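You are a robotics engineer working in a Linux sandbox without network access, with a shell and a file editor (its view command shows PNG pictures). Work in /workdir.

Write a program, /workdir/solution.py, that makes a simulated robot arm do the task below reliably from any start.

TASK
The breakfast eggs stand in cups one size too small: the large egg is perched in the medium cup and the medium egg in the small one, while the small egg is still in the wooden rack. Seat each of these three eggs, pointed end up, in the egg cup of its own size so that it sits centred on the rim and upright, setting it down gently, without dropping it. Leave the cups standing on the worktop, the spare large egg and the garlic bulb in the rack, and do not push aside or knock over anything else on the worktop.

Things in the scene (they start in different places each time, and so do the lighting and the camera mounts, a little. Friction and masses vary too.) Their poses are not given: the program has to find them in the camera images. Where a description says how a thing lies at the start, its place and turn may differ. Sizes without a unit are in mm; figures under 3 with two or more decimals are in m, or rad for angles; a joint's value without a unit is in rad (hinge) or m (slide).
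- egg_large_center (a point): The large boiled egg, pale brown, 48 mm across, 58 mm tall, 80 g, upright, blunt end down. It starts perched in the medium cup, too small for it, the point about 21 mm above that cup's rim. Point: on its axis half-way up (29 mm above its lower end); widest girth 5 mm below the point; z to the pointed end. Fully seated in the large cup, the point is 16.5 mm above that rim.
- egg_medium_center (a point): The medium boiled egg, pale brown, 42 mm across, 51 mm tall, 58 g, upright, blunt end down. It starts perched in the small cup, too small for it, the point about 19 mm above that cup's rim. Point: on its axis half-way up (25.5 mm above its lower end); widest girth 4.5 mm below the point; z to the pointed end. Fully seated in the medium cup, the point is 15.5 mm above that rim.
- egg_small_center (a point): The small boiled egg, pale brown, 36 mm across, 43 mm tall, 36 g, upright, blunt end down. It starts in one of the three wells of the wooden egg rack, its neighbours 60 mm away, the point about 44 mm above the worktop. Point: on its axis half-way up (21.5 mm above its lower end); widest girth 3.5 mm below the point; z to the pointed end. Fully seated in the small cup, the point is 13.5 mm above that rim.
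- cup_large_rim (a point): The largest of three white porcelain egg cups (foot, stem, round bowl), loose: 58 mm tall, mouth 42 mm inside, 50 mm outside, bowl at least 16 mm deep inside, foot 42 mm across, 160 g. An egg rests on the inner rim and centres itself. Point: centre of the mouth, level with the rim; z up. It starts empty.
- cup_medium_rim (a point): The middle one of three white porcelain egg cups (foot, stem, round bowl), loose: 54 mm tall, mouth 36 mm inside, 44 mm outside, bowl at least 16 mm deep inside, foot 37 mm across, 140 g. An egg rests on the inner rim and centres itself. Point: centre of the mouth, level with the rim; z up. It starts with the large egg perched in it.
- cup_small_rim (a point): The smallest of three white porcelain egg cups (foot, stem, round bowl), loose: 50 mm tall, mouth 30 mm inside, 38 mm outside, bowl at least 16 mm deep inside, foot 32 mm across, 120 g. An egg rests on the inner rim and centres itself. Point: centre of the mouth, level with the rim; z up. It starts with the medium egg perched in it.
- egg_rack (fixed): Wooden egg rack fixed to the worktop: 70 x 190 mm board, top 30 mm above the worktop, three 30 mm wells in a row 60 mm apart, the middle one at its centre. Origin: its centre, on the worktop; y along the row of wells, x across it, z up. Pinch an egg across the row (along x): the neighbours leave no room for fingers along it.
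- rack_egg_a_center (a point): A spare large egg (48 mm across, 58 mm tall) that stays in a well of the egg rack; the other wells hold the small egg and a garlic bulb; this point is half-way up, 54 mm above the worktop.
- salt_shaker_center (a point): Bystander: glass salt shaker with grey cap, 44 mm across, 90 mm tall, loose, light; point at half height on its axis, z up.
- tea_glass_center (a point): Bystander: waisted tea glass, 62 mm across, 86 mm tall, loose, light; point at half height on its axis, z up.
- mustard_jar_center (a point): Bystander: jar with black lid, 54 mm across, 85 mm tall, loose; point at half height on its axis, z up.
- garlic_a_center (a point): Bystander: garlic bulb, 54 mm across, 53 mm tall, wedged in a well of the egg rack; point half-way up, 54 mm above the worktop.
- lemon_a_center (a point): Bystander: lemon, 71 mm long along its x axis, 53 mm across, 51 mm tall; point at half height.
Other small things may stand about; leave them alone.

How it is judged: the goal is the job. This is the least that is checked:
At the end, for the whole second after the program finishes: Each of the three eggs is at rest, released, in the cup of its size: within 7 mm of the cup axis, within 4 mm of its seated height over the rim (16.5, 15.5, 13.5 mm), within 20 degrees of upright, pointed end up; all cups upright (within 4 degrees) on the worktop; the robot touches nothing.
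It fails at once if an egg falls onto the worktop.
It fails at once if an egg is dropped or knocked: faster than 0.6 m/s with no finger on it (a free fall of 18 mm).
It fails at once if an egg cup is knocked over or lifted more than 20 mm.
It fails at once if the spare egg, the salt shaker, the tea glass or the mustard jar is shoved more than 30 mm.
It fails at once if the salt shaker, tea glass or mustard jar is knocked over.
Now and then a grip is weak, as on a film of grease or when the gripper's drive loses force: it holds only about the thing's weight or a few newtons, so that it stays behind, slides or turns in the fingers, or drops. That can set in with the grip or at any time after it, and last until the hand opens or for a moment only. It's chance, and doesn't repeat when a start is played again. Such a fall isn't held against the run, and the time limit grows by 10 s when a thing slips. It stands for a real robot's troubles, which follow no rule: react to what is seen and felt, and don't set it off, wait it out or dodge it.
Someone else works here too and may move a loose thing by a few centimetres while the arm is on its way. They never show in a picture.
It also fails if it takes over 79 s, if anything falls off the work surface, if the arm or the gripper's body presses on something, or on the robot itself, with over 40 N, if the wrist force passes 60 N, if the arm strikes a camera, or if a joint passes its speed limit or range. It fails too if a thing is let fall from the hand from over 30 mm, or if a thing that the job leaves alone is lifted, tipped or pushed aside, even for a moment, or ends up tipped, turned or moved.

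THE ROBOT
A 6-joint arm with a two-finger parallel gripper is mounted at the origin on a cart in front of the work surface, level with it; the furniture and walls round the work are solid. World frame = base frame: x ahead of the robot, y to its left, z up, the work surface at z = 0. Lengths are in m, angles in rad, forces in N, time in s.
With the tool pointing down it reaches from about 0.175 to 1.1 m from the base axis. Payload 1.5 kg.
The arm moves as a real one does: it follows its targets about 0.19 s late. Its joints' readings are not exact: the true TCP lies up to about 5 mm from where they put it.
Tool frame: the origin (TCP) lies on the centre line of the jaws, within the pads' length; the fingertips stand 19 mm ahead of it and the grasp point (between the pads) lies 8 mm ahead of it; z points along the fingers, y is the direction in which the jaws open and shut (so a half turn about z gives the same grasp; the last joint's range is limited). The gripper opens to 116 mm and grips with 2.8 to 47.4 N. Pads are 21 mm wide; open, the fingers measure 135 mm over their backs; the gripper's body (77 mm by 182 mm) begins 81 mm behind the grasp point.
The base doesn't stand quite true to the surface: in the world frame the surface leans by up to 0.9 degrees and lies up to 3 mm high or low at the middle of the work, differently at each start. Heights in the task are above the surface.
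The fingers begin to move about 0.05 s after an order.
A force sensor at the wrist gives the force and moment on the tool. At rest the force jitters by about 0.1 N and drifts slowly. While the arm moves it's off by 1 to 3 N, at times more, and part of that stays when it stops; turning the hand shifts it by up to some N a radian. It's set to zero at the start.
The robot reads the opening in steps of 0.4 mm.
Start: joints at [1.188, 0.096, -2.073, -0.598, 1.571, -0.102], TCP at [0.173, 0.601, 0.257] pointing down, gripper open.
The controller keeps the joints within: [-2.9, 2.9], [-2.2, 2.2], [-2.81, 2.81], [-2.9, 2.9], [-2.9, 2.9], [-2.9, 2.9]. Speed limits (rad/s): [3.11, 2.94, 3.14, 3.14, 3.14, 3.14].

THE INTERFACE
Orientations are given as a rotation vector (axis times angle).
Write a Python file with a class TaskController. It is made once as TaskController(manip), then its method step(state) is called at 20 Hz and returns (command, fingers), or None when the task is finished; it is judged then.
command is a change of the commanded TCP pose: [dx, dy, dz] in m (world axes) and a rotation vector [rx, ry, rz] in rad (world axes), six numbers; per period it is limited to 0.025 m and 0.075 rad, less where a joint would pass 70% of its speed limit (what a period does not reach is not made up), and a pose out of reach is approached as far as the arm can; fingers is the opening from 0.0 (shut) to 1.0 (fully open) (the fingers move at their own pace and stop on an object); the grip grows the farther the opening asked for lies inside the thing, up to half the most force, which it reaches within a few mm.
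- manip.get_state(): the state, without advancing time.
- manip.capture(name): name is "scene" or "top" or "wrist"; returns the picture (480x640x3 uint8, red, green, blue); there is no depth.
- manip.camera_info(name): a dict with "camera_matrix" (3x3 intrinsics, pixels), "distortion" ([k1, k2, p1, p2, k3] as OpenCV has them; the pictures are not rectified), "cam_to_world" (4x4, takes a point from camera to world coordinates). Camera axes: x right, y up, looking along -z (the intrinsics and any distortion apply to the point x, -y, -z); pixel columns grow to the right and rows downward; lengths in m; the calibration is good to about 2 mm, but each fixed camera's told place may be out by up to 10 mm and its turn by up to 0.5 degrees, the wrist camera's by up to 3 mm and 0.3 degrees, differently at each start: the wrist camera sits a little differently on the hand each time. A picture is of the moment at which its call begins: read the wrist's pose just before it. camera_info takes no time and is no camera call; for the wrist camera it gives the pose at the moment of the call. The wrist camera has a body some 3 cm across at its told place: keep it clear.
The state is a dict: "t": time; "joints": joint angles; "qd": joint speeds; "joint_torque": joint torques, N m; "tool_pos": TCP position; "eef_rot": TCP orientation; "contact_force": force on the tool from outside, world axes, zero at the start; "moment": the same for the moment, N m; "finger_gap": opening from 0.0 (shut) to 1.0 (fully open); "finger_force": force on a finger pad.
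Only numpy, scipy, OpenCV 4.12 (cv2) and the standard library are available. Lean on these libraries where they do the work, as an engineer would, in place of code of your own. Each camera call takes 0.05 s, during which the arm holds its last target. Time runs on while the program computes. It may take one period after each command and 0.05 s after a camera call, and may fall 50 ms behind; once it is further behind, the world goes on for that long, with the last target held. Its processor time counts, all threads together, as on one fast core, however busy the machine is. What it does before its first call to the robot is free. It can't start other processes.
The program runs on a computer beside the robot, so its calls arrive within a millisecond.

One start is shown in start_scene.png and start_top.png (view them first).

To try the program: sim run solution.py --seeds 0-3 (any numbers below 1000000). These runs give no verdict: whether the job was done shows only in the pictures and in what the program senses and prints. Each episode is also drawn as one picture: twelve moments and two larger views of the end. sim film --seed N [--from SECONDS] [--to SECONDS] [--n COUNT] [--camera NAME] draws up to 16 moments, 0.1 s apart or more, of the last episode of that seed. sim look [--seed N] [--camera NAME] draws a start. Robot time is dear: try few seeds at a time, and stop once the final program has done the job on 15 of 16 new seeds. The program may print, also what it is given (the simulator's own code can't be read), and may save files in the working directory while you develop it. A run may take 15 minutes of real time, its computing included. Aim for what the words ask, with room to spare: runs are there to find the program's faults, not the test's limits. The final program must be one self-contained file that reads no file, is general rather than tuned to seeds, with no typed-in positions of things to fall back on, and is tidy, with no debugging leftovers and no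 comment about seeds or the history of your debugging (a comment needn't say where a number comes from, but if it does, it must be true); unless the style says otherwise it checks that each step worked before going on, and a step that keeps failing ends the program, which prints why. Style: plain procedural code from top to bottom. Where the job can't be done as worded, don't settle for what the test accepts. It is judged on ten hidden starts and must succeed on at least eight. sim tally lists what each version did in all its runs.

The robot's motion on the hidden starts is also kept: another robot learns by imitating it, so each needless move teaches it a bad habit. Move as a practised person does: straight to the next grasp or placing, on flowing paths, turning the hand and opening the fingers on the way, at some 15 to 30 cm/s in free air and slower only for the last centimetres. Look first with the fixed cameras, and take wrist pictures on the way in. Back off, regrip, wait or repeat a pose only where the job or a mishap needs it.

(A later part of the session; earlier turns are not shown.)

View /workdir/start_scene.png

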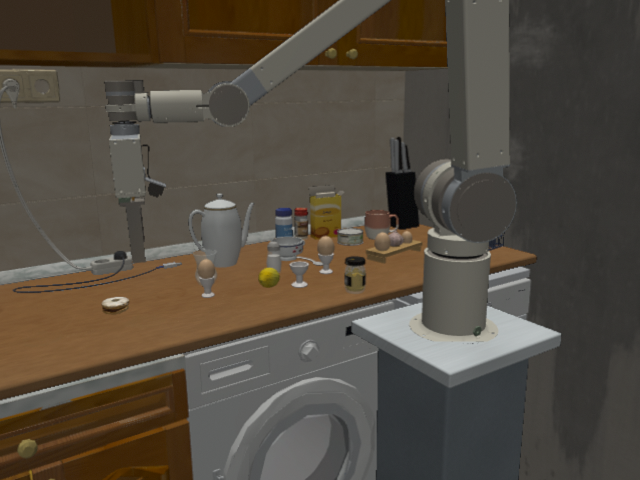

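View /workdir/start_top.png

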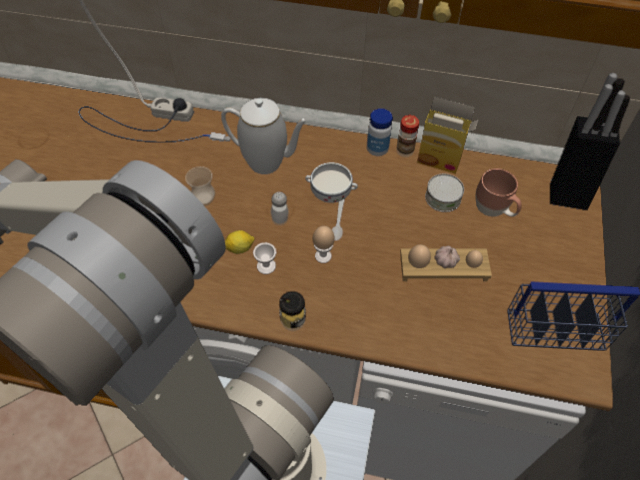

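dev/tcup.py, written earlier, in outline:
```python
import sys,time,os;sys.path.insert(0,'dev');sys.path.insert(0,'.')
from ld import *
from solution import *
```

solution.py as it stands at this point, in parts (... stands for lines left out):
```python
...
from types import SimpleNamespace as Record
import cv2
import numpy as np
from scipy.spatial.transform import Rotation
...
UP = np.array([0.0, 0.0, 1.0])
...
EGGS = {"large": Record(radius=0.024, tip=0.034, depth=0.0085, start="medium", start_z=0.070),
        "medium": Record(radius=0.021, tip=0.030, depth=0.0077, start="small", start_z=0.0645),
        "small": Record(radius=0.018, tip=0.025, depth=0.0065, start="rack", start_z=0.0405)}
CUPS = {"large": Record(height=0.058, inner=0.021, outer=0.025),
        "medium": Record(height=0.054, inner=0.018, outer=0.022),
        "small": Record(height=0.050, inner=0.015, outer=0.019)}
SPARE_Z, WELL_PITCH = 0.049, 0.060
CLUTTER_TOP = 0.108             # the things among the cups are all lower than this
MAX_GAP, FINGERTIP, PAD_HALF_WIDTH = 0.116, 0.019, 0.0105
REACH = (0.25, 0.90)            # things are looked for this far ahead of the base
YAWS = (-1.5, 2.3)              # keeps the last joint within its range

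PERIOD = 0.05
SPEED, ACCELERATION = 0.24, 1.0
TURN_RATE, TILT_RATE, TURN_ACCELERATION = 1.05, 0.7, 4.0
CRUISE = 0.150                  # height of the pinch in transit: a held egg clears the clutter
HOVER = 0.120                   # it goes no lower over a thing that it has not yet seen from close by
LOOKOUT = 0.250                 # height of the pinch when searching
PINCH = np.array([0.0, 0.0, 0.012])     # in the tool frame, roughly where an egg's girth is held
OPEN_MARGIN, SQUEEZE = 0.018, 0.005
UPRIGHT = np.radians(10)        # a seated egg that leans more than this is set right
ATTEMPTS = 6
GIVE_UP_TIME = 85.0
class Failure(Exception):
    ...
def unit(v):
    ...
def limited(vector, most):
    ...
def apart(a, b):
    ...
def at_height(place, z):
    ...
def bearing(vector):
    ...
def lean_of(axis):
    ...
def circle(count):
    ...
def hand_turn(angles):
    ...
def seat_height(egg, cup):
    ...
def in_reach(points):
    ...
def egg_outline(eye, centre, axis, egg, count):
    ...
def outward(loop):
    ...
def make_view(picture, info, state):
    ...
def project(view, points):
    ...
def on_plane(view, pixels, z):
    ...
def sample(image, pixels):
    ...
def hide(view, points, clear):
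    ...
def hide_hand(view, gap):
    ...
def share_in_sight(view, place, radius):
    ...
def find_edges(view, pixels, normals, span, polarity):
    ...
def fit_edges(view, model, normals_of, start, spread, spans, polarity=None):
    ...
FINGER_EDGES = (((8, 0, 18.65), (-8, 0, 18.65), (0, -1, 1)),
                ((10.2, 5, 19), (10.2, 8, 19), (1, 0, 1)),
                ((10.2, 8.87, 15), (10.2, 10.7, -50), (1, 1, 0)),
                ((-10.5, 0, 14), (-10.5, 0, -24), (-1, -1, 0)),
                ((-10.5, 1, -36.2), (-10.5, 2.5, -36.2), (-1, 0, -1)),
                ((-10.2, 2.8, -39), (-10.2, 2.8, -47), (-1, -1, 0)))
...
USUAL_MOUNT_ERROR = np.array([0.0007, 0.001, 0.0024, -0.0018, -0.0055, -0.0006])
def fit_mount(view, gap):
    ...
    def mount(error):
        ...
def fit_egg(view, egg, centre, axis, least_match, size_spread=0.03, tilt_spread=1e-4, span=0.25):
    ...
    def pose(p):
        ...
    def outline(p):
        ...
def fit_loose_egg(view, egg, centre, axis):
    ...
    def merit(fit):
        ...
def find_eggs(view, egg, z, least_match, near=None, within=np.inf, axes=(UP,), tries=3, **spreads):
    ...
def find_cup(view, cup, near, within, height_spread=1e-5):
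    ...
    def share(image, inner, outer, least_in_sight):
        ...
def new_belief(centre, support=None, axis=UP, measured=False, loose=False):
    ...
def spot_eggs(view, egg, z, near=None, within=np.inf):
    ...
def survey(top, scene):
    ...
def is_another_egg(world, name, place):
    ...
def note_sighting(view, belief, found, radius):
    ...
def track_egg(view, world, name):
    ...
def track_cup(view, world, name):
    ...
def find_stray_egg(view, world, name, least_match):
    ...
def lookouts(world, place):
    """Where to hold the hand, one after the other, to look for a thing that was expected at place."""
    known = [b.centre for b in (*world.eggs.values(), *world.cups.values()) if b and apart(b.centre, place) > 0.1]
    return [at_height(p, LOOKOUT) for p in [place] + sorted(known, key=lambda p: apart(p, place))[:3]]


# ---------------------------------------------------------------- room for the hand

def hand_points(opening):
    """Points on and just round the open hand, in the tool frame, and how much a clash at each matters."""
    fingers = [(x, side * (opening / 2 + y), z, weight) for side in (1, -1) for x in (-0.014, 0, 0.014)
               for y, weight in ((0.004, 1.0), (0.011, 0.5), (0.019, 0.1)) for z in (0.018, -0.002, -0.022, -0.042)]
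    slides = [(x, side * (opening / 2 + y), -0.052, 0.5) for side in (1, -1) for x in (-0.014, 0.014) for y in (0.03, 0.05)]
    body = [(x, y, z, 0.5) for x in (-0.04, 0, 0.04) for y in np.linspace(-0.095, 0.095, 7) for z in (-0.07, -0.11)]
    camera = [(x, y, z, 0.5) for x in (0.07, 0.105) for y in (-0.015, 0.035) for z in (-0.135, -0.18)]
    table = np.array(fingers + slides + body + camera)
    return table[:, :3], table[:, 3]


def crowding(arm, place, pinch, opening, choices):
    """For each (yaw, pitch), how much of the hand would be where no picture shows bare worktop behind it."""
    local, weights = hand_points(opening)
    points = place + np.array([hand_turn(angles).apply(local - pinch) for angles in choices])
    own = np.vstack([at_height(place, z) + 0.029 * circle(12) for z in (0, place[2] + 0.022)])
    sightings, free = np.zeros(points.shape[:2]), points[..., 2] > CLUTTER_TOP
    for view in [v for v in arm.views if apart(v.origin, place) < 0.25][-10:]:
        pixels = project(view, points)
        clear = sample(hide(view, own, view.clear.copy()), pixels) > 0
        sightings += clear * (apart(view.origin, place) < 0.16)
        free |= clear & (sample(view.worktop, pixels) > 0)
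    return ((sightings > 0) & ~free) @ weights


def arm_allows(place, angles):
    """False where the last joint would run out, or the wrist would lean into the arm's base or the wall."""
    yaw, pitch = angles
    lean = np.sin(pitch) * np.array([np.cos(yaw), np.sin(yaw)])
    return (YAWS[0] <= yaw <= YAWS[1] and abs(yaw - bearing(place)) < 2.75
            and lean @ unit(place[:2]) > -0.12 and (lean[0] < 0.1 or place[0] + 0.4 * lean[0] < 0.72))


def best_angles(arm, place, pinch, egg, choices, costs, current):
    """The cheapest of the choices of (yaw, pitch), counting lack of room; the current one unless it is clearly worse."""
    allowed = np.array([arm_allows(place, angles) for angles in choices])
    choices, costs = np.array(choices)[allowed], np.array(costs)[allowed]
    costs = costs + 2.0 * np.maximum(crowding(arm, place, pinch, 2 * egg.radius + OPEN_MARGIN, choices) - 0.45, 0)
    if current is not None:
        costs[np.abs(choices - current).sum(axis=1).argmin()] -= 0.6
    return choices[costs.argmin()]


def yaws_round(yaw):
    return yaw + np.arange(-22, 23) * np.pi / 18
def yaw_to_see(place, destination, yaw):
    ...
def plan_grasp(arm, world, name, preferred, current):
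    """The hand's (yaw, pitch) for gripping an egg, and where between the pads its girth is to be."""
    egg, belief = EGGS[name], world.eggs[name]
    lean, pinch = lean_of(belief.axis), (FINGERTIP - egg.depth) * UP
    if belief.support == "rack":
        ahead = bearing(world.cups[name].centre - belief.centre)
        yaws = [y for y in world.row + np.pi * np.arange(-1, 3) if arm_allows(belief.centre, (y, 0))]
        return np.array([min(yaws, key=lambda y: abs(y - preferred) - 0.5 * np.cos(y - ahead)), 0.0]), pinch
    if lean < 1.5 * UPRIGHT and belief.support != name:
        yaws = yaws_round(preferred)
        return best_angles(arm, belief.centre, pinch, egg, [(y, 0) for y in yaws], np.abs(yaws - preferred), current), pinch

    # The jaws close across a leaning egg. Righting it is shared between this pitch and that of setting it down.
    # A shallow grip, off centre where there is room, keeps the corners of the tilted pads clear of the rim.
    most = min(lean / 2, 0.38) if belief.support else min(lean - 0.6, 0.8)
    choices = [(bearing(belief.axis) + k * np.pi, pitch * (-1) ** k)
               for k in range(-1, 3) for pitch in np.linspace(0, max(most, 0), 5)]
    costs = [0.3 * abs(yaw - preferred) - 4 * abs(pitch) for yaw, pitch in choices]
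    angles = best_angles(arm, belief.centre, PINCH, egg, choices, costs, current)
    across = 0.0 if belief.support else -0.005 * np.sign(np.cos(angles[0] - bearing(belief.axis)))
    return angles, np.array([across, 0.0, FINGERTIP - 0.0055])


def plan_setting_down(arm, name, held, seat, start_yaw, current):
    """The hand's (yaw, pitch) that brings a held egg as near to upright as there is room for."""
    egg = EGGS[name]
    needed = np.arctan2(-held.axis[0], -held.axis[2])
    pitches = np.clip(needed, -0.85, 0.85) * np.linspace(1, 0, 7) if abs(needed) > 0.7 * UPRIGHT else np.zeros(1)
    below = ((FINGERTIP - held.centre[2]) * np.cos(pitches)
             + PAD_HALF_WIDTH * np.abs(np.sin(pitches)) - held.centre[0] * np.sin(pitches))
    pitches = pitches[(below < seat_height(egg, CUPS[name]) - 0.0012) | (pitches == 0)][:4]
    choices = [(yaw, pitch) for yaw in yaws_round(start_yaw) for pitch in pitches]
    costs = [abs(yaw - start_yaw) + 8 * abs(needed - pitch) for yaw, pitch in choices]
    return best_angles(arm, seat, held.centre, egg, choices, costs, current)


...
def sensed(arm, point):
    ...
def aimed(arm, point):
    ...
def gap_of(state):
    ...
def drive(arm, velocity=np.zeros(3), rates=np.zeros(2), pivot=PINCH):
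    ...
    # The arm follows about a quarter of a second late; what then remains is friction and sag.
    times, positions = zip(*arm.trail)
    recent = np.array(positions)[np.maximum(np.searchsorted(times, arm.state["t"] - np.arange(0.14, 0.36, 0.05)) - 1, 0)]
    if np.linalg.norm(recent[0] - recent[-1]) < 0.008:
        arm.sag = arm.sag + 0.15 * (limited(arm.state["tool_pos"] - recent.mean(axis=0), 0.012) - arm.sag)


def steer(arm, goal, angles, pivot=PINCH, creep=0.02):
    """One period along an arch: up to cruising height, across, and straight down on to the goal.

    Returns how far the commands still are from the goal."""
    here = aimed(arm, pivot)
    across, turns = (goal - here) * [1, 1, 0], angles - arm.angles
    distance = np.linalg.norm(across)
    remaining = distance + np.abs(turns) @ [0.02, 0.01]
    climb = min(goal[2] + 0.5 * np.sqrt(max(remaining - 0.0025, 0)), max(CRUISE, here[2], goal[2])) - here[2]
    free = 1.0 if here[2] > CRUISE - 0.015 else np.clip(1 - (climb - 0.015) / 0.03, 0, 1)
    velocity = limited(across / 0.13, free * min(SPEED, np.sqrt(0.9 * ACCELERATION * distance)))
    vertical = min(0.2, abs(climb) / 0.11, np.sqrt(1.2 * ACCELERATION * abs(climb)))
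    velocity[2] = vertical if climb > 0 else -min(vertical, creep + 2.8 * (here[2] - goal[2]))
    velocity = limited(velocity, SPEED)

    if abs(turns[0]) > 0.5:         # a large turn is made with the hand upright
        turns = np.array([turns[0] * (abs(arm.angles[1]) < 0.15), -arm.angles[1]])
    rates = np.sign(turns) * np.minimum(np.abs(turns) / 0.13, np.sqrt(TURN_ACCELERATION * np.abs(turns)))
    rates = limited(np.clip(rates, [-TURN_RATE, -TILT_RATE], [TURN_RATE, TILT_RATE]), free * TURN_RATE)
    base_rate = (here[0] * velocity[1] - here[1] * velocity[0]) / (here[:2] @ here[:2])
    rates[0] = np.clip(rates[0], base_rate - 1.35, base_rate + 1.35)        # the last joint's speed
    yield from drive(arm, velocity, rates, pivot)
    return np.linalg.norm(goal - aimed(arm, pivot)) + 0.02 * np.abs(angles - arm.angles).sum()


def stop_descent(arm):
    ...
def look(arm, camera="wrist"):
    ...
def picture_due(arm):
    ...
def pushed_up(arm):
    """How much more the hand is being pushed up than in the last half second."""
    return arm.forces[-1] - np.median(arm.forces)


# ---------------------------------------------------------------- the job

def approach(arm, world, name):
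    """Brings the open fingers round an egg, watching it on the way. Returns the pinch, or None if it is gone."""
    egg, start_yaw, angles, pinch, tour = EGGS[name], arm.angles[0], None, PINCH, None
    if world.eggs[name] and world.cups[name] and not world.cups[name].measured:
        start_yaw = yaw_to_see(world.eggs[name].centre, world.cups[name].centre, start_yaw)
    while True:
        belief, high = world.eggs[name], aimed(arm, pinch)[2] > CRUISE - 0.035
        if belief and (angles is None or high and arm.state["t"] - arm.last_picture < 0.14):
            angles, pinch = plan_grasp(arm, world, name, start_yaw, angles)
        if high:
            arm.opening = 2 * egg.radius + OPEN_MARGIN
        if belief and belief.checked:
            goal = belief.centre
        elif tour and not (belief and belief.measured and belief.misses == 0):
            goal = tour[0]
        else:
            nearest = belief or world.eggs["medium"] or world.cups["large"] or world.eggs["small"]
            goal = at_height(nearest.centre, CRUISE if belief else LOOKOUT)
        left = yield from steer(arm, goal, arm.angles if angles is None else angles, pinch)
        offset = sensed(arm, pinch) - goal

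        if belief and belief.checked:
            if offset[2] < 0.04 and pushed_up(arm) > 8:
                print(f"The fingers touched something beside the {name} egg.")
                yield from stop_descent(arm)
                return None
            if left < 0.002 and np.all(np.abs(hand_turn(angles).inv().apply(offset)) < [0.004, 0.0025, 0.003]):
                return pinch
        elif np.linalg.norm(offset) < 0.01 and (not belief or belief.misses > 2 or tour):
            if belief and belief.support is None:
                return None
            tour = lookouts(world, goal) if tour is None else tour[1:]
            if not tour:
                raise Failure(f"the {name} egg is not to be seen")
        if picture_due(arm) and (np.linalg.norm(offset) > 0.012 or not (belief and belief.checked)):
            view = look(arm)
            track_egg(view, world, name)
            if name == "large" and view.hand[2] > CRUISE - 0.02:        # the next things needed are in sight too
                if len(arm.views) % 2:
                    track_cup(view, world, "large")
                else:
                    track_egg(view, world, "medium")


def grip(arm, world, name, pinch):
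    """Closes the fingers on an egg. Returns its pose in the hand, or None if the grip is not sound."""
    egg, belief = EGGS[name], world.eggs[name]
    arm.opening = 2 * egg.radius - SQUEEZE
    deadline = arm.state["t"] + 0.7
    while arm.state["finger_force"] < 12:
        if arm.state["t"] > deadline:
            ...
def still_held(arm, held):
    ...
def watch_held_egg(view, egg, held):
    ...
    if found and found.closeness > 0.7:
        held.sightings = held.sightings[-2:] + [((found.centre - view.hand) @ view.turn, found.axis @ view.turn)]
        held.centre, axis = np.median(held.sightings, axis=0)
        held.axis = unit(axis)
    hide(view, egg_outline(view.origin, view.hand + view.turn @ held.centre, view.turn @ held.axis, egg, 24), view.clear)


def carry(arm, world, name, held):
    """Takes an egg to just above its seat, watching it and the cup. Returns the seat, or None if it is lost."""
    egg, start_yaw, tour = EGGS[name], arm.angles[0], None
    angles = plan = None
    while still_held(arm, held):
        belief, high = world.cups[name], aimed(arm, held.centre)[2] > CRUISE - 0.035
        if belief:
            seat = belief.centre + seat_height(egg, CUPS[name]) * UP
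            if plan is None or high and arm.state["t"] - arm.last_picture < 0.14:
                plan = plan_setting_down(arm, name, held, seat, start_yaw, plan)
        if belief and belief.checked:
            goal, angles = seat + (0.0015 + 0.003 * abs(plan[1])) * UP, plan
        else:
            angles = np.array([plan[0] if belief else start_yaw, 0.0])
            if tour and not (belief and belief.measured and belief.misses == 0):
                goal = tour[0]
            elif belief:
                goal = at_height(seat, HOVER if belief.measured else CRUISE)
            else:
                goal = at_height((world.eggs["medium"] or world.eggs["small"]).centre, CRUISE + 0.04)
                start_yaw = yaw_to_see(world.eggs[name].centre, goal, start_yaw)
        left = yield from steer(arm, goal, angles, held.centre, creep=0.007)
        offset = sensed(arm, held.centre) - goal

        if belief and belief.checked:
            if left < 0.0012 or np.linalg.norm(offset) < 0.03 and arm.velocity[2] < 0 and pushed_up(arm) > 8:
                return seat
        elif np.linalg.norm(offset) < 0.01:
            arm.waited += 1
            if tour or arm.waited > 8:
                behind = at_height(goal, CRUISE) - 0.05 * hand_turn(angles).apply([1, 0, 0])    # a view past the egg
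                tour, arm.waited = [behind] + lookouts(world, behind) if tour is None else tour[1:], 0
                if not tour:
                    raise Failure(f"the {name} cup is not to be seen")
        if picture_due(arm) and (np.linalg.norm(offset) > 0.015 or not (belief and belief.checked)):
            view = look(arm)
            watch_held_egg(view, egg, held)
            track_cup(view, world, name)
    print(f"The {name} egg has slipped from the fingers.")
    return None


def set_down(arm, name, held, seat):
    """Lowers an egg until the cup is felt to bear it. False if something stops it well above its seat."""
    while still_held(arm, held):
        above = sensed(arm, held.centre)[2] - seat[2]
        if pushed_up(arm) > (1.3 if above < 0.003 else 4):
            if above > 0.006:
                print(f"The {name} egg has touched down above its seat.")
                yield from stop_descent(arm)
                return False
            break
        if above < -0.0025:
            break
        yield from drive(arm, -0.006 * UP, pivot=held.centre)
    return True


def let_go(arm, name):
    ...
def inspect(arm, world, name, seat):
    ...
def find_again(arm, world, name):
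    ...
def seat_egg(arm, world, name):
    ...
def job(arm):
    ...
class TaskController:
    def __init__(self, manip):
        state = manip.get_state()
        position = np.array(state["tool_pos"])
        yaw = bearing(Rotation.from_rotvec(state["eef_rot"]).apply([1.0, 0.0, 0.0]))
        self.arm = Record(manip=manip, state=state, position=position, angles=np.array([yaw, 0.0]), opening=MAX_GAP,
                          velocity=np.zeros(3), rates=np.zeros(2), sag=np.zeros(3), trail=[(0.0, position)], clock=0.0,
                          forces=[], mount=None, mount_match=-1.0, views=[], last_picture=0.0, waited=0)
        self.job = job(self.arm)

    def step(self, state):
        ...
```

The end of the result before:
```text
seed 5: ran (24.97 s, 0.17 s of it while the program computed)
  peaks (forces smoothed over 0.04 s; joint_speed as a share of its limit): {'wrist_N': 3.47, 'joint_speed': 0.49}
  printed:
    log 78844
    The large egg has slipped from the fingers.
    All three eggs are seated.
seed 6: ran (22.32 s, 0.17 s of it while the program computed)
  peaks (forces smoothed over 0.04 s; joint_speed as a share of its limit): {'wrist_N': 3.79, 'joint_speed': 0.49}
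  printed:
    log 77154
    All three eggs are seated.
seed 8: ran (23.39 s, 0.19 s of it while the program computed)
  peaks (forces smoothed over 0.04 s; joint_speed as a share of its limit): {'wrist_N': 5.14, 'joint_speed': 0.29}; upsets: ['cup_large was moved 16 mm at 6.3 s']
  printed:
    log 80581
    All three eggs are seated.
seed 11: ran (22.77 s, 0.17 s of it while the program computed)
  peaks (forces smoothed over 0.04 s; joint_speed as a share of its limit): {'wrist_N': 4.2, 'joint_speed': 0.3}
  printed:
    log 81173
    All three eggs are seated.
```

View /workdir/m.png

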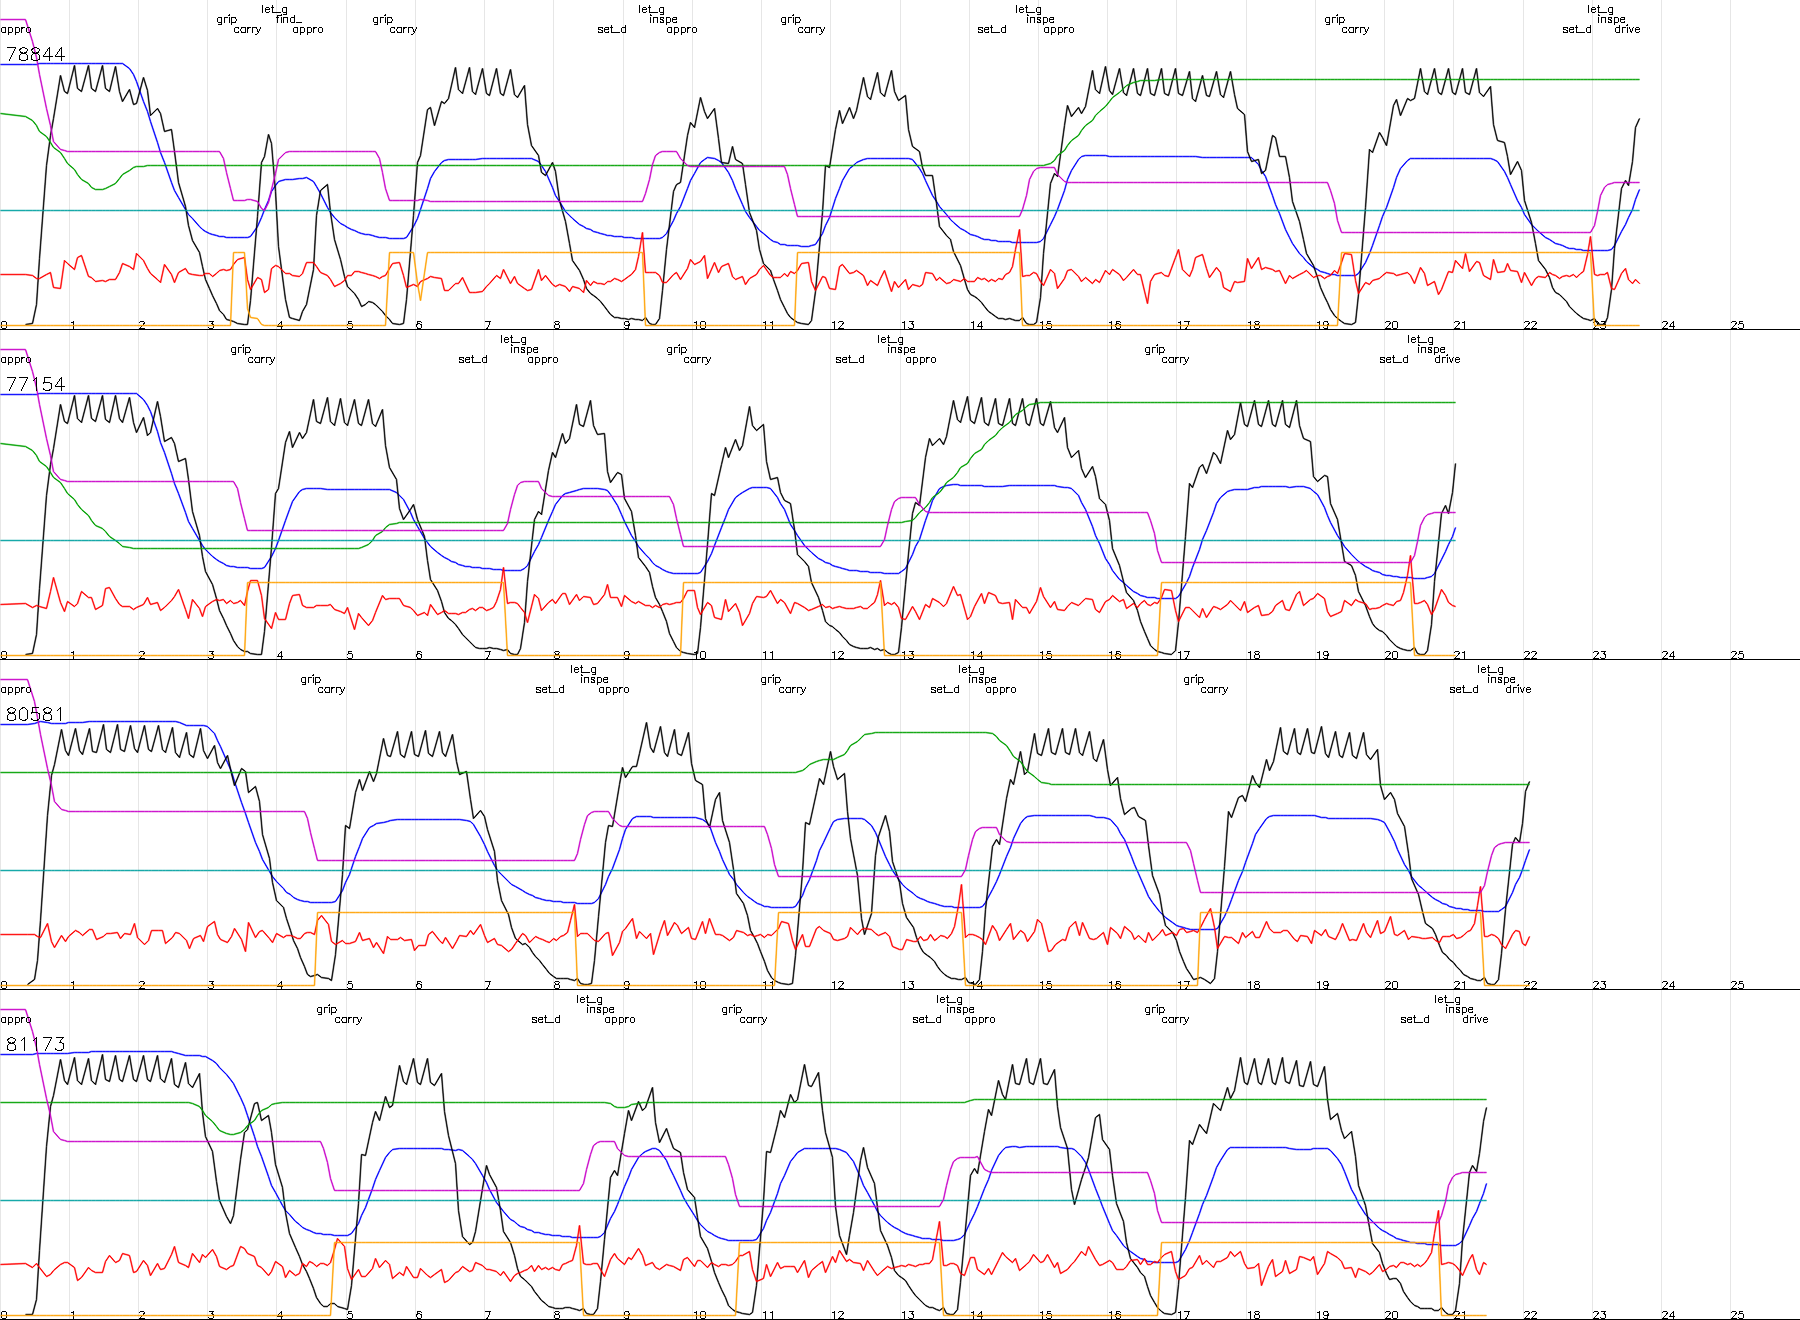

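```bash
cd /workdir; cat > dev/tcr.py <<'E'
from tcup import *
import solution
def go(key,t0,t1,name):
    L=run(key);arm=Record(views=[]);egg=EGGS[name]
    place=[r['centre'] for t,n,a,r in L['calls'] if n=='fit_egg' and r and t<t1+1 and a[-1]==egg.radius][-1].copy();
    if len(sys.argv)>5: place=[r['centre'] for t,n,a,r in L['calls'] if n=='find_cup' and r and t<t1+.5][-1]+.011*UP
    print(key,place*1e3);yaws=np.arange(-3,15)*np.pi/18;print('      ',yaws.round(1))
    for c,s,v in views(L['pics']):
        if c!='wrist' or s['t']>t1: continue
        if not arm.views or np.linalg.norm(v.origin - arm.views[-1].origin) > 0.025: arm.views.append(v)
        if s['t']>t0: print(round(s['t'],1),round(apart(v.origin,place),2),crowding(arm,place,PINCH,2*egg.radius+OPEN_MARGIN,[(y,0) for y in yaws]).round(1))
    return v
v=go(sys.argv[1],float(sys.argv[2]),float(sys.argv[3]),sys.argv[4])
cv2.imwrite('m.png',np.hstack([v.image[:,:,::-1].astype(np.uint8),np.dstack([v.worktop*255]*3)]))
E
python3 dev/tcr.py 78844 0.8 2.4 large;python3 dev/tcr.py 80581 11.2 12.8 medium c; python3 dev/tcr.py 77154 4.4 6 large c; python3 dev/tcr.py 81173 2 3.9 large
```

View /workdir/m.png

```text
78844 [458.45 394.16  74.68]
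       [-0.5 -0.3 -0.2  0.   0.2  0.3  0.5  0.7  0.9  1.   1.2  1.4  1.6  1.7  1.9  2.1  2.3  2.4]
1.0 0.27 [0. 0. 0. 0. 0. 0. 0. 0. 0. 0. 0. 0. 0. 0. 0. 0. 0. 0.]
1.2 0.2 [0. 0. 0. 0. 0. 0. 0. 0. 0. 0. 0. 0. 0. 0. 0. 0. 0. 0.]
1.4 0.14 [5.  5.1 4.6 2.4 2.2 0.2 0.1 0.1 0.1 0.1 0.1 0.  0.  0.  0.  1.6 2.2 3.8]
1.6 0.09 [2.9 3.  3.1 2.4 2.2 0.2 0.  0.  0.  0.  0.  0.  0.  0.  0.  0.  0.6 2.2]
1.8 0.06 [0.8 1.4 1.  0.9 0.7 0.2 0.  0.  0.  0.  0.  0.  0.  0.  0.  0.  0.  0.7]
2.0 0.07 [0.7 0.8 1.  0.4 0.7 0.2 0.  0.  0.  0.  0.  0.  0.  0.  0.  0.  0.  0.1]
2.2 0.08 [0.7 0.8 0.9 0.4 0.7 0.2 0.  0.  0.  0.  0.  0.  0.  0.  0.  0.  0.  0. ]
2.4 0.08 [0.7 0.8 0.9 0.4 0.7 0.2 0.  0.  0.  0.  0.  0.  0.  0.  0.  0.  0.  0. ]
80581 [507.79  56.65  64.31]
       [-0.5 -0.3 -0.2  0.   0.2  0.3  0.5  0.7  0.9  1.   1.2  1.4  1.6  1.7  1.9  2.1  2.3  2.4]
11.3 0.18 [ 3.8  4.4  5.8  3.6  1.   2.1  1.5  2.1  3.7  6.6 10.3  8.2 10.5  6.8  8.5  9.9  7.9  5.7]
11.5 0.18 [ 3.8  4.4  5.8  3.6  1.   2.1  1.5  2.1  3.7  6.6 10.3  8.2 10.5  6.8  8.5  9.9  7.9  5.7]
11.7 0.18 [ 3.8  4.4  5.8  3.6  1.   2.1  2.5  2.1  4.2  7.1 10.3  8.9 11.5  8.1  8.6 10.9  8.   6.8]
11.9 0.17 [ 6.4  5.5  5.8  3.6  1.6  3.1  3.5  3.6  5.3  7.4 12.   9.  13.7 10.7 10.2 11.6 10.1  8.5]
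12.1 0.14 [ 0.   0.   0.   0.7  3.6  4.2  6.   8.   9.6  7.7 13.   7.2  7.6  3.   3.2  1.2  1.   0.5]
12.3 0.1 [7.5 9.1 8.5 7.5 5.8 4.7 4.1 1.5 1.  1.  0.  1.  1.5 2.5 3.  5.7 7.3 7.4]
12.5 0.09 [7.5 9.1 8.5 7.5 5.8 4.7 4.1 1.5 1.  1.  0.  1.  1.5 2.5 3.  5.7 7.3 7.4]
12.7 0.08 [8.  9.1 8.5 8.  9.  7.8 5.8 4.7 3.1 2.5 0.  0.  0.  1.  2.5 4.7 6.3 8.4]
77154 [528.67 -23.75  71.88]
       [-0.5 -0.3 -0.2  0.   0.2  0.3  0.5  0.7  0.9  1.   1.2  1.4  1.6  1.7  1.9  2.1  2.3  2.4]
4.4 0.3 [0. 0. 0. 0. 0. 0. 0. 0. 0. 0. 0. 0. 0. 0. 0. 0. 0. 0.]
4.6 0.26 [0. 0. 0. 0. 0. 0. 0. 0. 0. 0. 0. 0. 0. 0. 0. 0. 0. 0.]
4.8 0.21 [0. 0. 0. 0. 0. 0. 0. 0. 0. 0. 0. 0. 0. 0. 0. 0. 0. 0.]
5.0 0.17 [0. 0. 0. 0. 0. 0. 0. 0. 0. 0. 0. 0. 0. 0. 0. 0. 0. 0.]
5.2 0.13 [8.2 5.4 2.6 1.6 1.  0.  0.  0.  0.  0.  1.  2.6 4.7 7.  8.7 9.8 9.4 8.7]
5.4 0.09 [6.6 5.  2.8 1.6 0.6 0.  0.  0.  0.  0.  0.  0.  1.  3.2 4.4 6.6 6.8 8.8]
5.6 0.08 [5.1 3.9 2.2 1.6 0.  0.  0.  0.  0.  0.  0.  0.  0.  0.  2.2 3.3 4.6 4.2]
5.8 0.08 [5.1 3.9 2.2 1.6 0.  0.  0.  0.  0.  0.  0.  0.  0.  0.  2.2 3.3 4.6 4.2]
81173 [513.22  98.26  68.59]
       [-0.5 -0.3 -0.2  0.   0.2  0.3  0.5  0.7  0.9  1.   1.2  1.4  1.6  1.7  1.9  2.1  2.3  2.4]
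2.2 0.28 [0. 0. 0. 0. 0. 0. 0. 0. 0. 0. 0. 0. 0. 0. 0. 0. 0. 0.]
2.4 0.23 [0. 0. 0. 0. 0. 0. 0. 0. 0. 0. 0. 0. 0. 0. 0. 0. 0. 0.]
2.6 0.18 [0. 0. 0. 0. 0. 0. 0. 0. 0. 0. 0. 0. 0. 0. 0. 0. 0. 0.]
2.8 0.14 [0. 0. 0. 0. 0. 0. 0. 0. 0. 0. 0. 0. 0. 0. 0. 0. 0. 0.]
3.0 0.1 [0. 0. 0. 0. 0. 0. 0. 0. 0. 0. 0. 0. 0. 0. 0. 0. 0. 0.]
3.2 0.08 [0. 0. 0. 0. 0. 0. 0. 0. 0. 0. 0. 0. 0. 0. 0. 0. 0. 0.]
3.4 0.07 [0. 0. 0. 0. 0. 0. 0. 0. 0. 0. 0. 0. 0. 0. 0. 0. 0. 0.]
3.6 0.08 [0. 0. 0. 0. 0. 0. 0. 0. 0. 0. 0. 0. 0. 0. 0. 0. 0. 0.]
3.8 0.08 [0. 0. 0. 0. 0. 0. 0. 0. 0. 0. 0. 0. 0. 0. 0. 0. 0. 0.]
```

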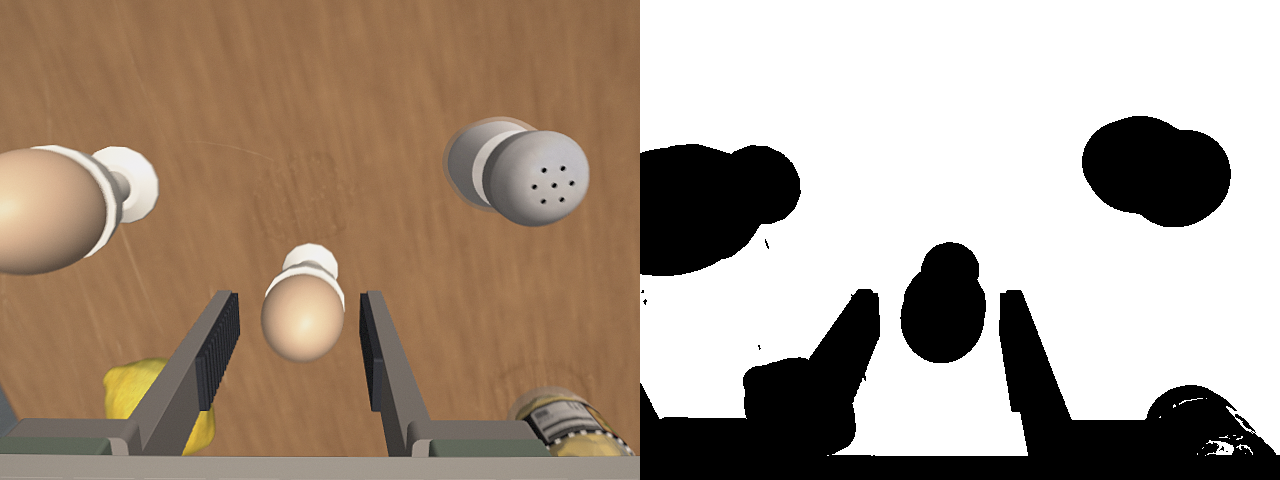

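```bash
cd /workdir; python3 - <<'E'
s=open('solution.py').read()
def rep(a,b,n=1):
    global s
    assert s.count(a)==n,(a,s.count(a))
    s=s.replace(a,b)
a=s.index("def hand_points");b=s.index("def arm_allows")
s=s[:a]+'''def hand_points(opening):
    """Points on and just round the open hand, in the tool frame, and how much a clash at each matters."""
    fingers = [(x, side * (opening / 2 + y), z, weight) for side in (1, -1) for x in (-0.014, 0, 0.014)
               for y, weight in ((0.006, 0.5), (0.017, 0.3), (0.026, 0.1)) for z in (0.018, -0.002, -0.032)]
    slides = [(x, side * (opening / 2 + y), -0.052, 0.5)
              for side in (1, -1) for x in (-0.014, 0.014) for y in (0.03, 0.055)]
    body = [(x, y, z, 0.5) for x in (-0.045, -0.015, 0.015, 0.045) for y in np.linspace(-0.1, 0.1, 9) for z in (-0.07, -0.1)]
    camera = [(x, y, z, 0.5) for x in (0.075, 0.105) for y in (-0.015, 0.01, 0.035) for z in (-0.135, -0.18)]
    table = np.array(fingers + slides + body + camera)
    return table[:, :3], table[:, 3]


def occupied(arm, world, place, points):
    """Which points are in another cup, or in a column that no picture shows to be partly over bare worktop."""
    columns = points * [1, 1, 0] + np.linspace(0.12, 1, 4)[:, None, None] * np.minimum(points[:, 2:], 0.076) * UP
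    own = np.vstack([at_height(place, z) + 0.028 * circle(12) for z in (0, place[2] + 0.022)])
    seen, free = np.zeros(len(points), bool), np.zeros(len(points), bool)
    for view in [v for v in arm.views if apart(v.origin, place) < 0.25][-10:]:
        pixels = project(view, columns)
        clear = sample(hide(view, own, view.clear.copy()), pixels) > 0
        seen |= clear.all(axis=0)
        free |= (clear & (sample(view.worktop, pixels) > 0)).any(axis=0)
    taken = seen & ~free
    for other in (*world.cups.values(), *world.eggs.values()):
        if other and other.measured and apart(other.centre, place) > 0.045:
            taken |= (apart(points, other.centre) < 0.026) & (points[:, 2] < other.centre[2] + 0.04)
    return taken


def crowding(arm, world, place, pinch, opening, choices):
    """For each (yaw, pitch), how much of the hand would be where something stands."""
    local, weights = hand_points(opening)
    points = place + np.array([hand_turn(angles).apply(local - pinch) for angles in choices])
    low = points[..., 2] < CLUTTER_TOP
    clash = np.zeros(low.shape)
    clash[low] = occupied(arm, world, place, points[low])
    return clash @ weights


'''+s[b:]
rep("def best_angles(arm, place,","def best_angles(arm, world, place,")
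rep("    costs = costs + 2.0 * np.maximum(crowding(arm, place, pinch, 2 * egg.radius + OPEN_MARGIN, choices) - 0.45, 0)\n",
"    clashes = crowding(arm, world, place, pinch, 2 * egg.radius + OPEN_MARGIN, choices)\n    costs = costs + 3.0 * np.maximum(clashes - 0.15, 0)\n")
rep('''    if lean < 1.5 * UPRIGHT and belief.support != name:
        yaws = yaws_round(preferred)
        return best_angles(arm, belief.centre, pinch, egg, [(y, 0) for y in yaws], np.abs(yaws - preferred), current), pinch
''','''    if not belief.measured:
        return np.array([preferred, 0.0]), pinch
    if lean < 1.5 * UPRIGHT and belief.support != name:
        yaws = yaws_round(preferred)
        choices = [(yaw, 0) for yaw in yaws]
        return best_angles(arm, world, belief.centre, pinch, egg, choices, np.abs(yaws - preferred), current), pinch
''')
rep("best_angles(arm, belief.centre, PINCH","best_angles(arm, world, belief.centre, PINCH")
rep("def plan_setting_down(arm, name,","def plan_setting_down(arm, world, name,")
rep("    needed = np.arctan2(-held.axis[0]","    if not world.cups[name].measured:\n        return np.array([start_yaw, 0.0])\n    needed = np.arctan2(-held.axis[0]")
rep("best_angles(arm, seat,","best_angles(arm, world, seat,")
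rep("plan_setting_down(arm, name, held","plan_setting_down(arm, world, name, held")
rep("def steer(arm, goal, angles, pivot=PINCH, creep=0.02):","def steer(arm, goal, angles, pivot=PINCH, creep=0.02, floor=0.0):")
rep('''    Returns how far the commands still are from the goal."""''','''    It goes no lower than floor. Returns how far the commands still are from the goal."""''')
rep('''    climb = min(goal[2] + 0.5 * np.sqrt(max(remaining - 0.0025, 0)), max(CRUISE, here[2], goal[2])) - here[2]
''','''    funnel = goal[2] + 0.5 * np.sqrt(max(remaining - 0.0025, 0))
    climb = max(min(funnel, max(CRUISE, here[2], goal[2])), floor) - here[2]
''')
a=s.index("def approach");b=s.index("def grip")
s=s[:a]+'''def approach(arm, world, name):
    """Brings the open fingers round an egg, watching it on the way. Returns the pinch, or None if that fails."""
    egg, yaw, angles, pinch = EGGS[name], arm.angles[0], None, PINCH
    if world.eggs[name] and world.cups[name] and not world.cups[name].measured:
        yaw = yaw_to_see(world.eggs[name].centre, world.cups[name].centre, yaw)
    search, replan = Record(tour=None, waited=0), True
    while True:
        belief = world.eggs[name]
        checked, high = belief and belief.checked, aimed(arm, pinch)[2] > CRUISE - 0.035
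        if belief and (angles is None or high and replan):
            angles, pinch = plan_grasp(arm, world, name, yaw, angles)
        if high:
            arm.opening = 2 * egg.radius + OPEN_MARGIN
        if search.tour and not in_view(belief):
            goal = search.tour[0]
        elif belief:
            goal = belief.centre
        else:
            goal = at_height((world.eggs["medium"] or world.cups["large"] or world.eggs["small"]).centre, LOOKOUT)
        floor = 0.0 if checked else HOVER
        left = yield from steer(arm, goal, np.array([yaw, 0.0]) if angles is None else angles, pinch, floor=floor)
        offset = sensed(arm, pinch) - at_height(goal, max(goal[2], floor))

        if not checked:
            if not go_on_searching(arm, world, search, goal, offset):
                if belief and belief.loose:
                    return None
                raise Failure(f"the {name} egg is not to be seen")
        elif offset[2] < 0.04 and pushed_up(arm) > 8:
            print(f"The fingers have touched something beside the {name} egg.")
            return None
        elif left < 0.002 and np.all(np.abs(hand_turn(angles).inv().apply(offset)) < [0.004, 0.0025, 0.003]):
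            return pinch

        replan = picture_due(arm) and (not checked or np.linalg.norm(offset) > 0.012)
        if replan:
            view = look(arm)
            track_egg(view, world, name)
            if name == "large" and view.hand[2] > CRUISE - 0.02:        # the next things needed are in sight too
                if len(arm.views) % 2:
                    track_cup(view, world, "large")
                else:
                    track_egg(view, world, "medium")


'''+s[b:]
a=s.index("def carry");b=s.index("def set_down")
s=s[:a]+'''def carry(arm, world, name, held):
    """Takes an egg to just above its seat, watching it and the cup. Returns the seat, or None if the egg is lost."""
    egg, yaw, plan = EGGS[name], arm.angles[0], None
    search, replan = Record(tour=None, waited=0), True
    while still_held(arm, held):
        belief = world.cups[name]
        checked, high = belief and belief.checked, aimed(arm, held.centre)[2] > CRUISE - 0.035
        if belief:
            seat = belief.centre + seat_height(egg, CUPS[name]) * UP
            if plan is None or high and replan:
                plan = plan_setting_down(arm, world, name, held, seat, yaw, plan)
        if search.tour and not in_view(belief):
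            goal = search.tour[0]
        elif belief:
            goal = seat + (0.0015 + 0.003 * abs(plan[1])) * UP
        else:
            goal = at_height((world.eggs["medium"] or world.eggs["small"]).centre, CRUISE + 0.04)
            yaw = yaw_to_see(world.eggs[name].centre, goal, yaw)
        angles = plan if checked else np.array([plan[0] if belief else yaw, 0.0])
        floor = 0.0 if checked else HOVER
        left = yield from steer(arm, goal, angles, held.centre, creep=0.007, floor=floor)
        offset = sensed(arm, held.centre) - at_height(goal, max(goal[2], floor))

        if not checked:
            if not go_on_searching(arm, world, search, goal, offset):
                raise Failure(f"the {name} cup is not to be seen")
        elif left < 0.0012 or np.linalg.norm(offset) < 0.03 and arm.velocity[2] < 0 and pushed_up(arm) > 8:
            return seat

        replan = picture_due(arm) and (not checked or np.linalg.norm(offset) > 0.015)
        if replan:
            view = look(arm)
            watch_held_egg(view, egg, held)
            track_cup(view, world, name)
    print(f"The {name} egg has slipped from the fingers.")
    return None


'''+s[b:]
rep('''def approach(arm''','''def in_view(belief):
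    return belief and belief.measured and belief.checked


def go_on_searching(arm, world, search, goal, offset):
    """Sends the hand to the next lookout once it has come to a place and seen nothing. False if none is left."""
    search.waited += np.linalg.norm(offset) < 0.012
    if search.waited > 5:
        if search.tour is None:
            past_the_fingers = at_height(goal, CRUISE) - 0.05 * hand_turn((arm.angles[0], 0)).apply([1, 0, 0])
            search.tour = [past_the_fingers] + lookouts(world, past_the_fingers)
        else:
            search.tour = search.tour[1:]
        search.waited = 0
    return search.tour != []


def approach(arm''')
rep('''def in_view(belief):
    return belief and belief.measured and belief.checked


''','')
rep("if search.tour and not in_view(belief):","if search.tour and not (belief and belief.measured and belief.misses == 0):",2)
rep('''        search.waited = 0
    return''','''        search.waited = 0
    return''')
rep('''            if not go_on_searching(arm, world, search, goal, offset):''','''            if not go_on_searching(arm, world, search, belief, goal, offset):''',2)
rep("def go_on_searching(arm, world, search, goal, offset):","def go_on_searching(arm, world, search, belief, goal, offset):")
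rep('''        search.waited = 0
    return''','''        search.waited = 0
        if belief:
            belief.misses += 2
    return''')
rep("HOVER = 0.120 ","HOVER = 0.130 ")
rep(", last_picture=0.0, waited=0)",", last_picture=0.0)")
open('solution.py','w').write(s)
s=open('dev/tcr.py').read()
s=s.replace("crowding(arm,place","crowding(arm,Record(cups={},eggs={}),place");open('dev/tcr.py','w').write(s)
E
python3 dev/tcr.py 78844 0.8 2.4 large;python3 dev/tcr.py 80581 11.2 12.8 medium c; python3 dev/tcr.py 77154 4.4 6 large c
```

```text
78844 [458.45 394.16  74.68]
       [-0.5 -0.3 -0.2  0.   0.2  0.3  0.5  0.7  0.9  1.   1.2  1.4  1.6  1.7  1.9  2.1  2.3  2.4]
1.0 0.27 [0. 0. 0. 0. 0. 0. 0. 0. 0. 0. 0. 0. 0. 0. 0. 0. 0. 0.]
1.2 0.2 [0. 0. 0. 0. 0. 0. 0. 0. 0. 0. 0. 0. 0. 0. 0. 0. 0. 0.]
1.4 0.14 [0. 0. 0. 0. 0. 0. 0. 0. 0. 0. 0. 0. 0. 0. 0. 0. 0. 0.]
1.6 0.09 [0. 0. 0. 0. 0. 0. 0. 0. 0. 0. 0. 0. 0. 0. 0. 0. 0. 0.]
1.8 0.06 [0. 0. 0. 0. 0. 0. 0. 0. 0. 0. 0. 0. 0. 0. 0. 0. 0. 0.]
2.0 0.07 [0. 0. 0. 0. 0. 0. 0. 0. 0. 0. 0. 0. 0. 0. 0. 0. 0. 0.]
2.2 0.08 [0. 0. 0. 0. 0. 0. 0. 0. 0. 0. 0. 0. 0. 0. 0. 0. 0. 0.]
2.4 0.08 [0. 0. 0. 0. 0. 0. 0. 0. 0. 0. 0. 0. 0. 0. 0. 0. 0. 0.]
80581 [507.79  56.65  64.31]
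       [-0.5 -0.3 -0.2  0.   0.2  0.3  0.5  0.7  0.9  1.   1.2  1.4  1.6  1.7  1.9  2.1  2.3  2.4]
11.3 0.18 [0.  0.  0.  0.  0.  0.  0.  0.  0.  0.  0.  0.  0.4 0.4 0.5 0.5 0.3 0. ]
11.5 0.18 [0.  0.  0.  0.  0.  0.  0.  0.  0.  0.  0.  0.  0.4 0.4 0.5 0.5 0.3 0. ]
11.7 0.18 [0.  0.  0.  0.  0.  0.  0.  0.  0.  0.  0.  0.  0.4 0.4 0.5 0.5 0.3 0. ]
11.9 0.17 [0.  0.  0.  0.  0.  0.  0.  0.  0.  0.  0.  0.  0.4 0.  0.5 0.2 0.3 0.1]
12.1 0.14 [0.  0.  0.  0.  0.  0.  0.  0.  0.  0.  0.  0.  0.4 0.  0.  0.2 0.  0. ]
12.3 0.1 [0. 0. 0. 0. 0. 0. 0. 0. 0. 0. 0. 0. 0. 0. 0. 0. 0. 0.]
12.5 0.09 [0. 0. 0. 0. 0. 0. 0. 0. 0. 0. 0. 0. 0. 0. 0. 0. 0. 0.]
12.7 0.08 [0. 0. 0. 0. 0. 0. 0. 0. 0. 0. 0. 0. 0. 0. 0. 0. 0. 0.]
77154 [528.67 -23.75  71.88]
       [-0.5 -0.3 -0.2  0.   0.2  0.3  0.5  0.7  0.9  1.   1.2  1.4  1.6  1.7  1.9  2.1  2.3  2.4]
4.4 0.3 [0. 0. 0. 0. 0. 0. 0. 0. 0. 0. 0. 0. 0. 0. 0. 0. 0. 0.]
4.6 0.26 [0. 0. 0. 0. 0. 0. 0. 0. 0. 0. 0. 0. 0. 0. 0. 0. 0. 0.]
4.8 0.21 [0. 0. 0. 0. 0. 0. 0. 0. 0. 0. 0. 0. 0. 0. 0. 0. 0. 0.]
5.0 0.17 [0. 0. 0. 0. 0. 0. 0. 0. 0. 0. 0. 0. 0. 0. 0. 0. 0. 0.]
5.2 0.13 [0. 0. 0. 0. 0. 0. 0. 0. 0. 0. 0. 0. 0. 0. 0. 0. 0. 0.]
5.4 0.09 [0. 0. 0. 0. 0. 0. 0. 0. 0. 0. 0. 0. 0. 0. 0. 0. 0. 0.]
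5.6 0.08 [0. 0. 0. 0. 0. 0. 0. 0. 0. 0. 0. 0. 0. 0. 0. 0. 0. 0.]
5.8 0.08 [0. 0. 0. 0. 0. 0. 0. 0. 0. 0. 0. 0. 0. 0. 0. 0. 0. 0.]
```

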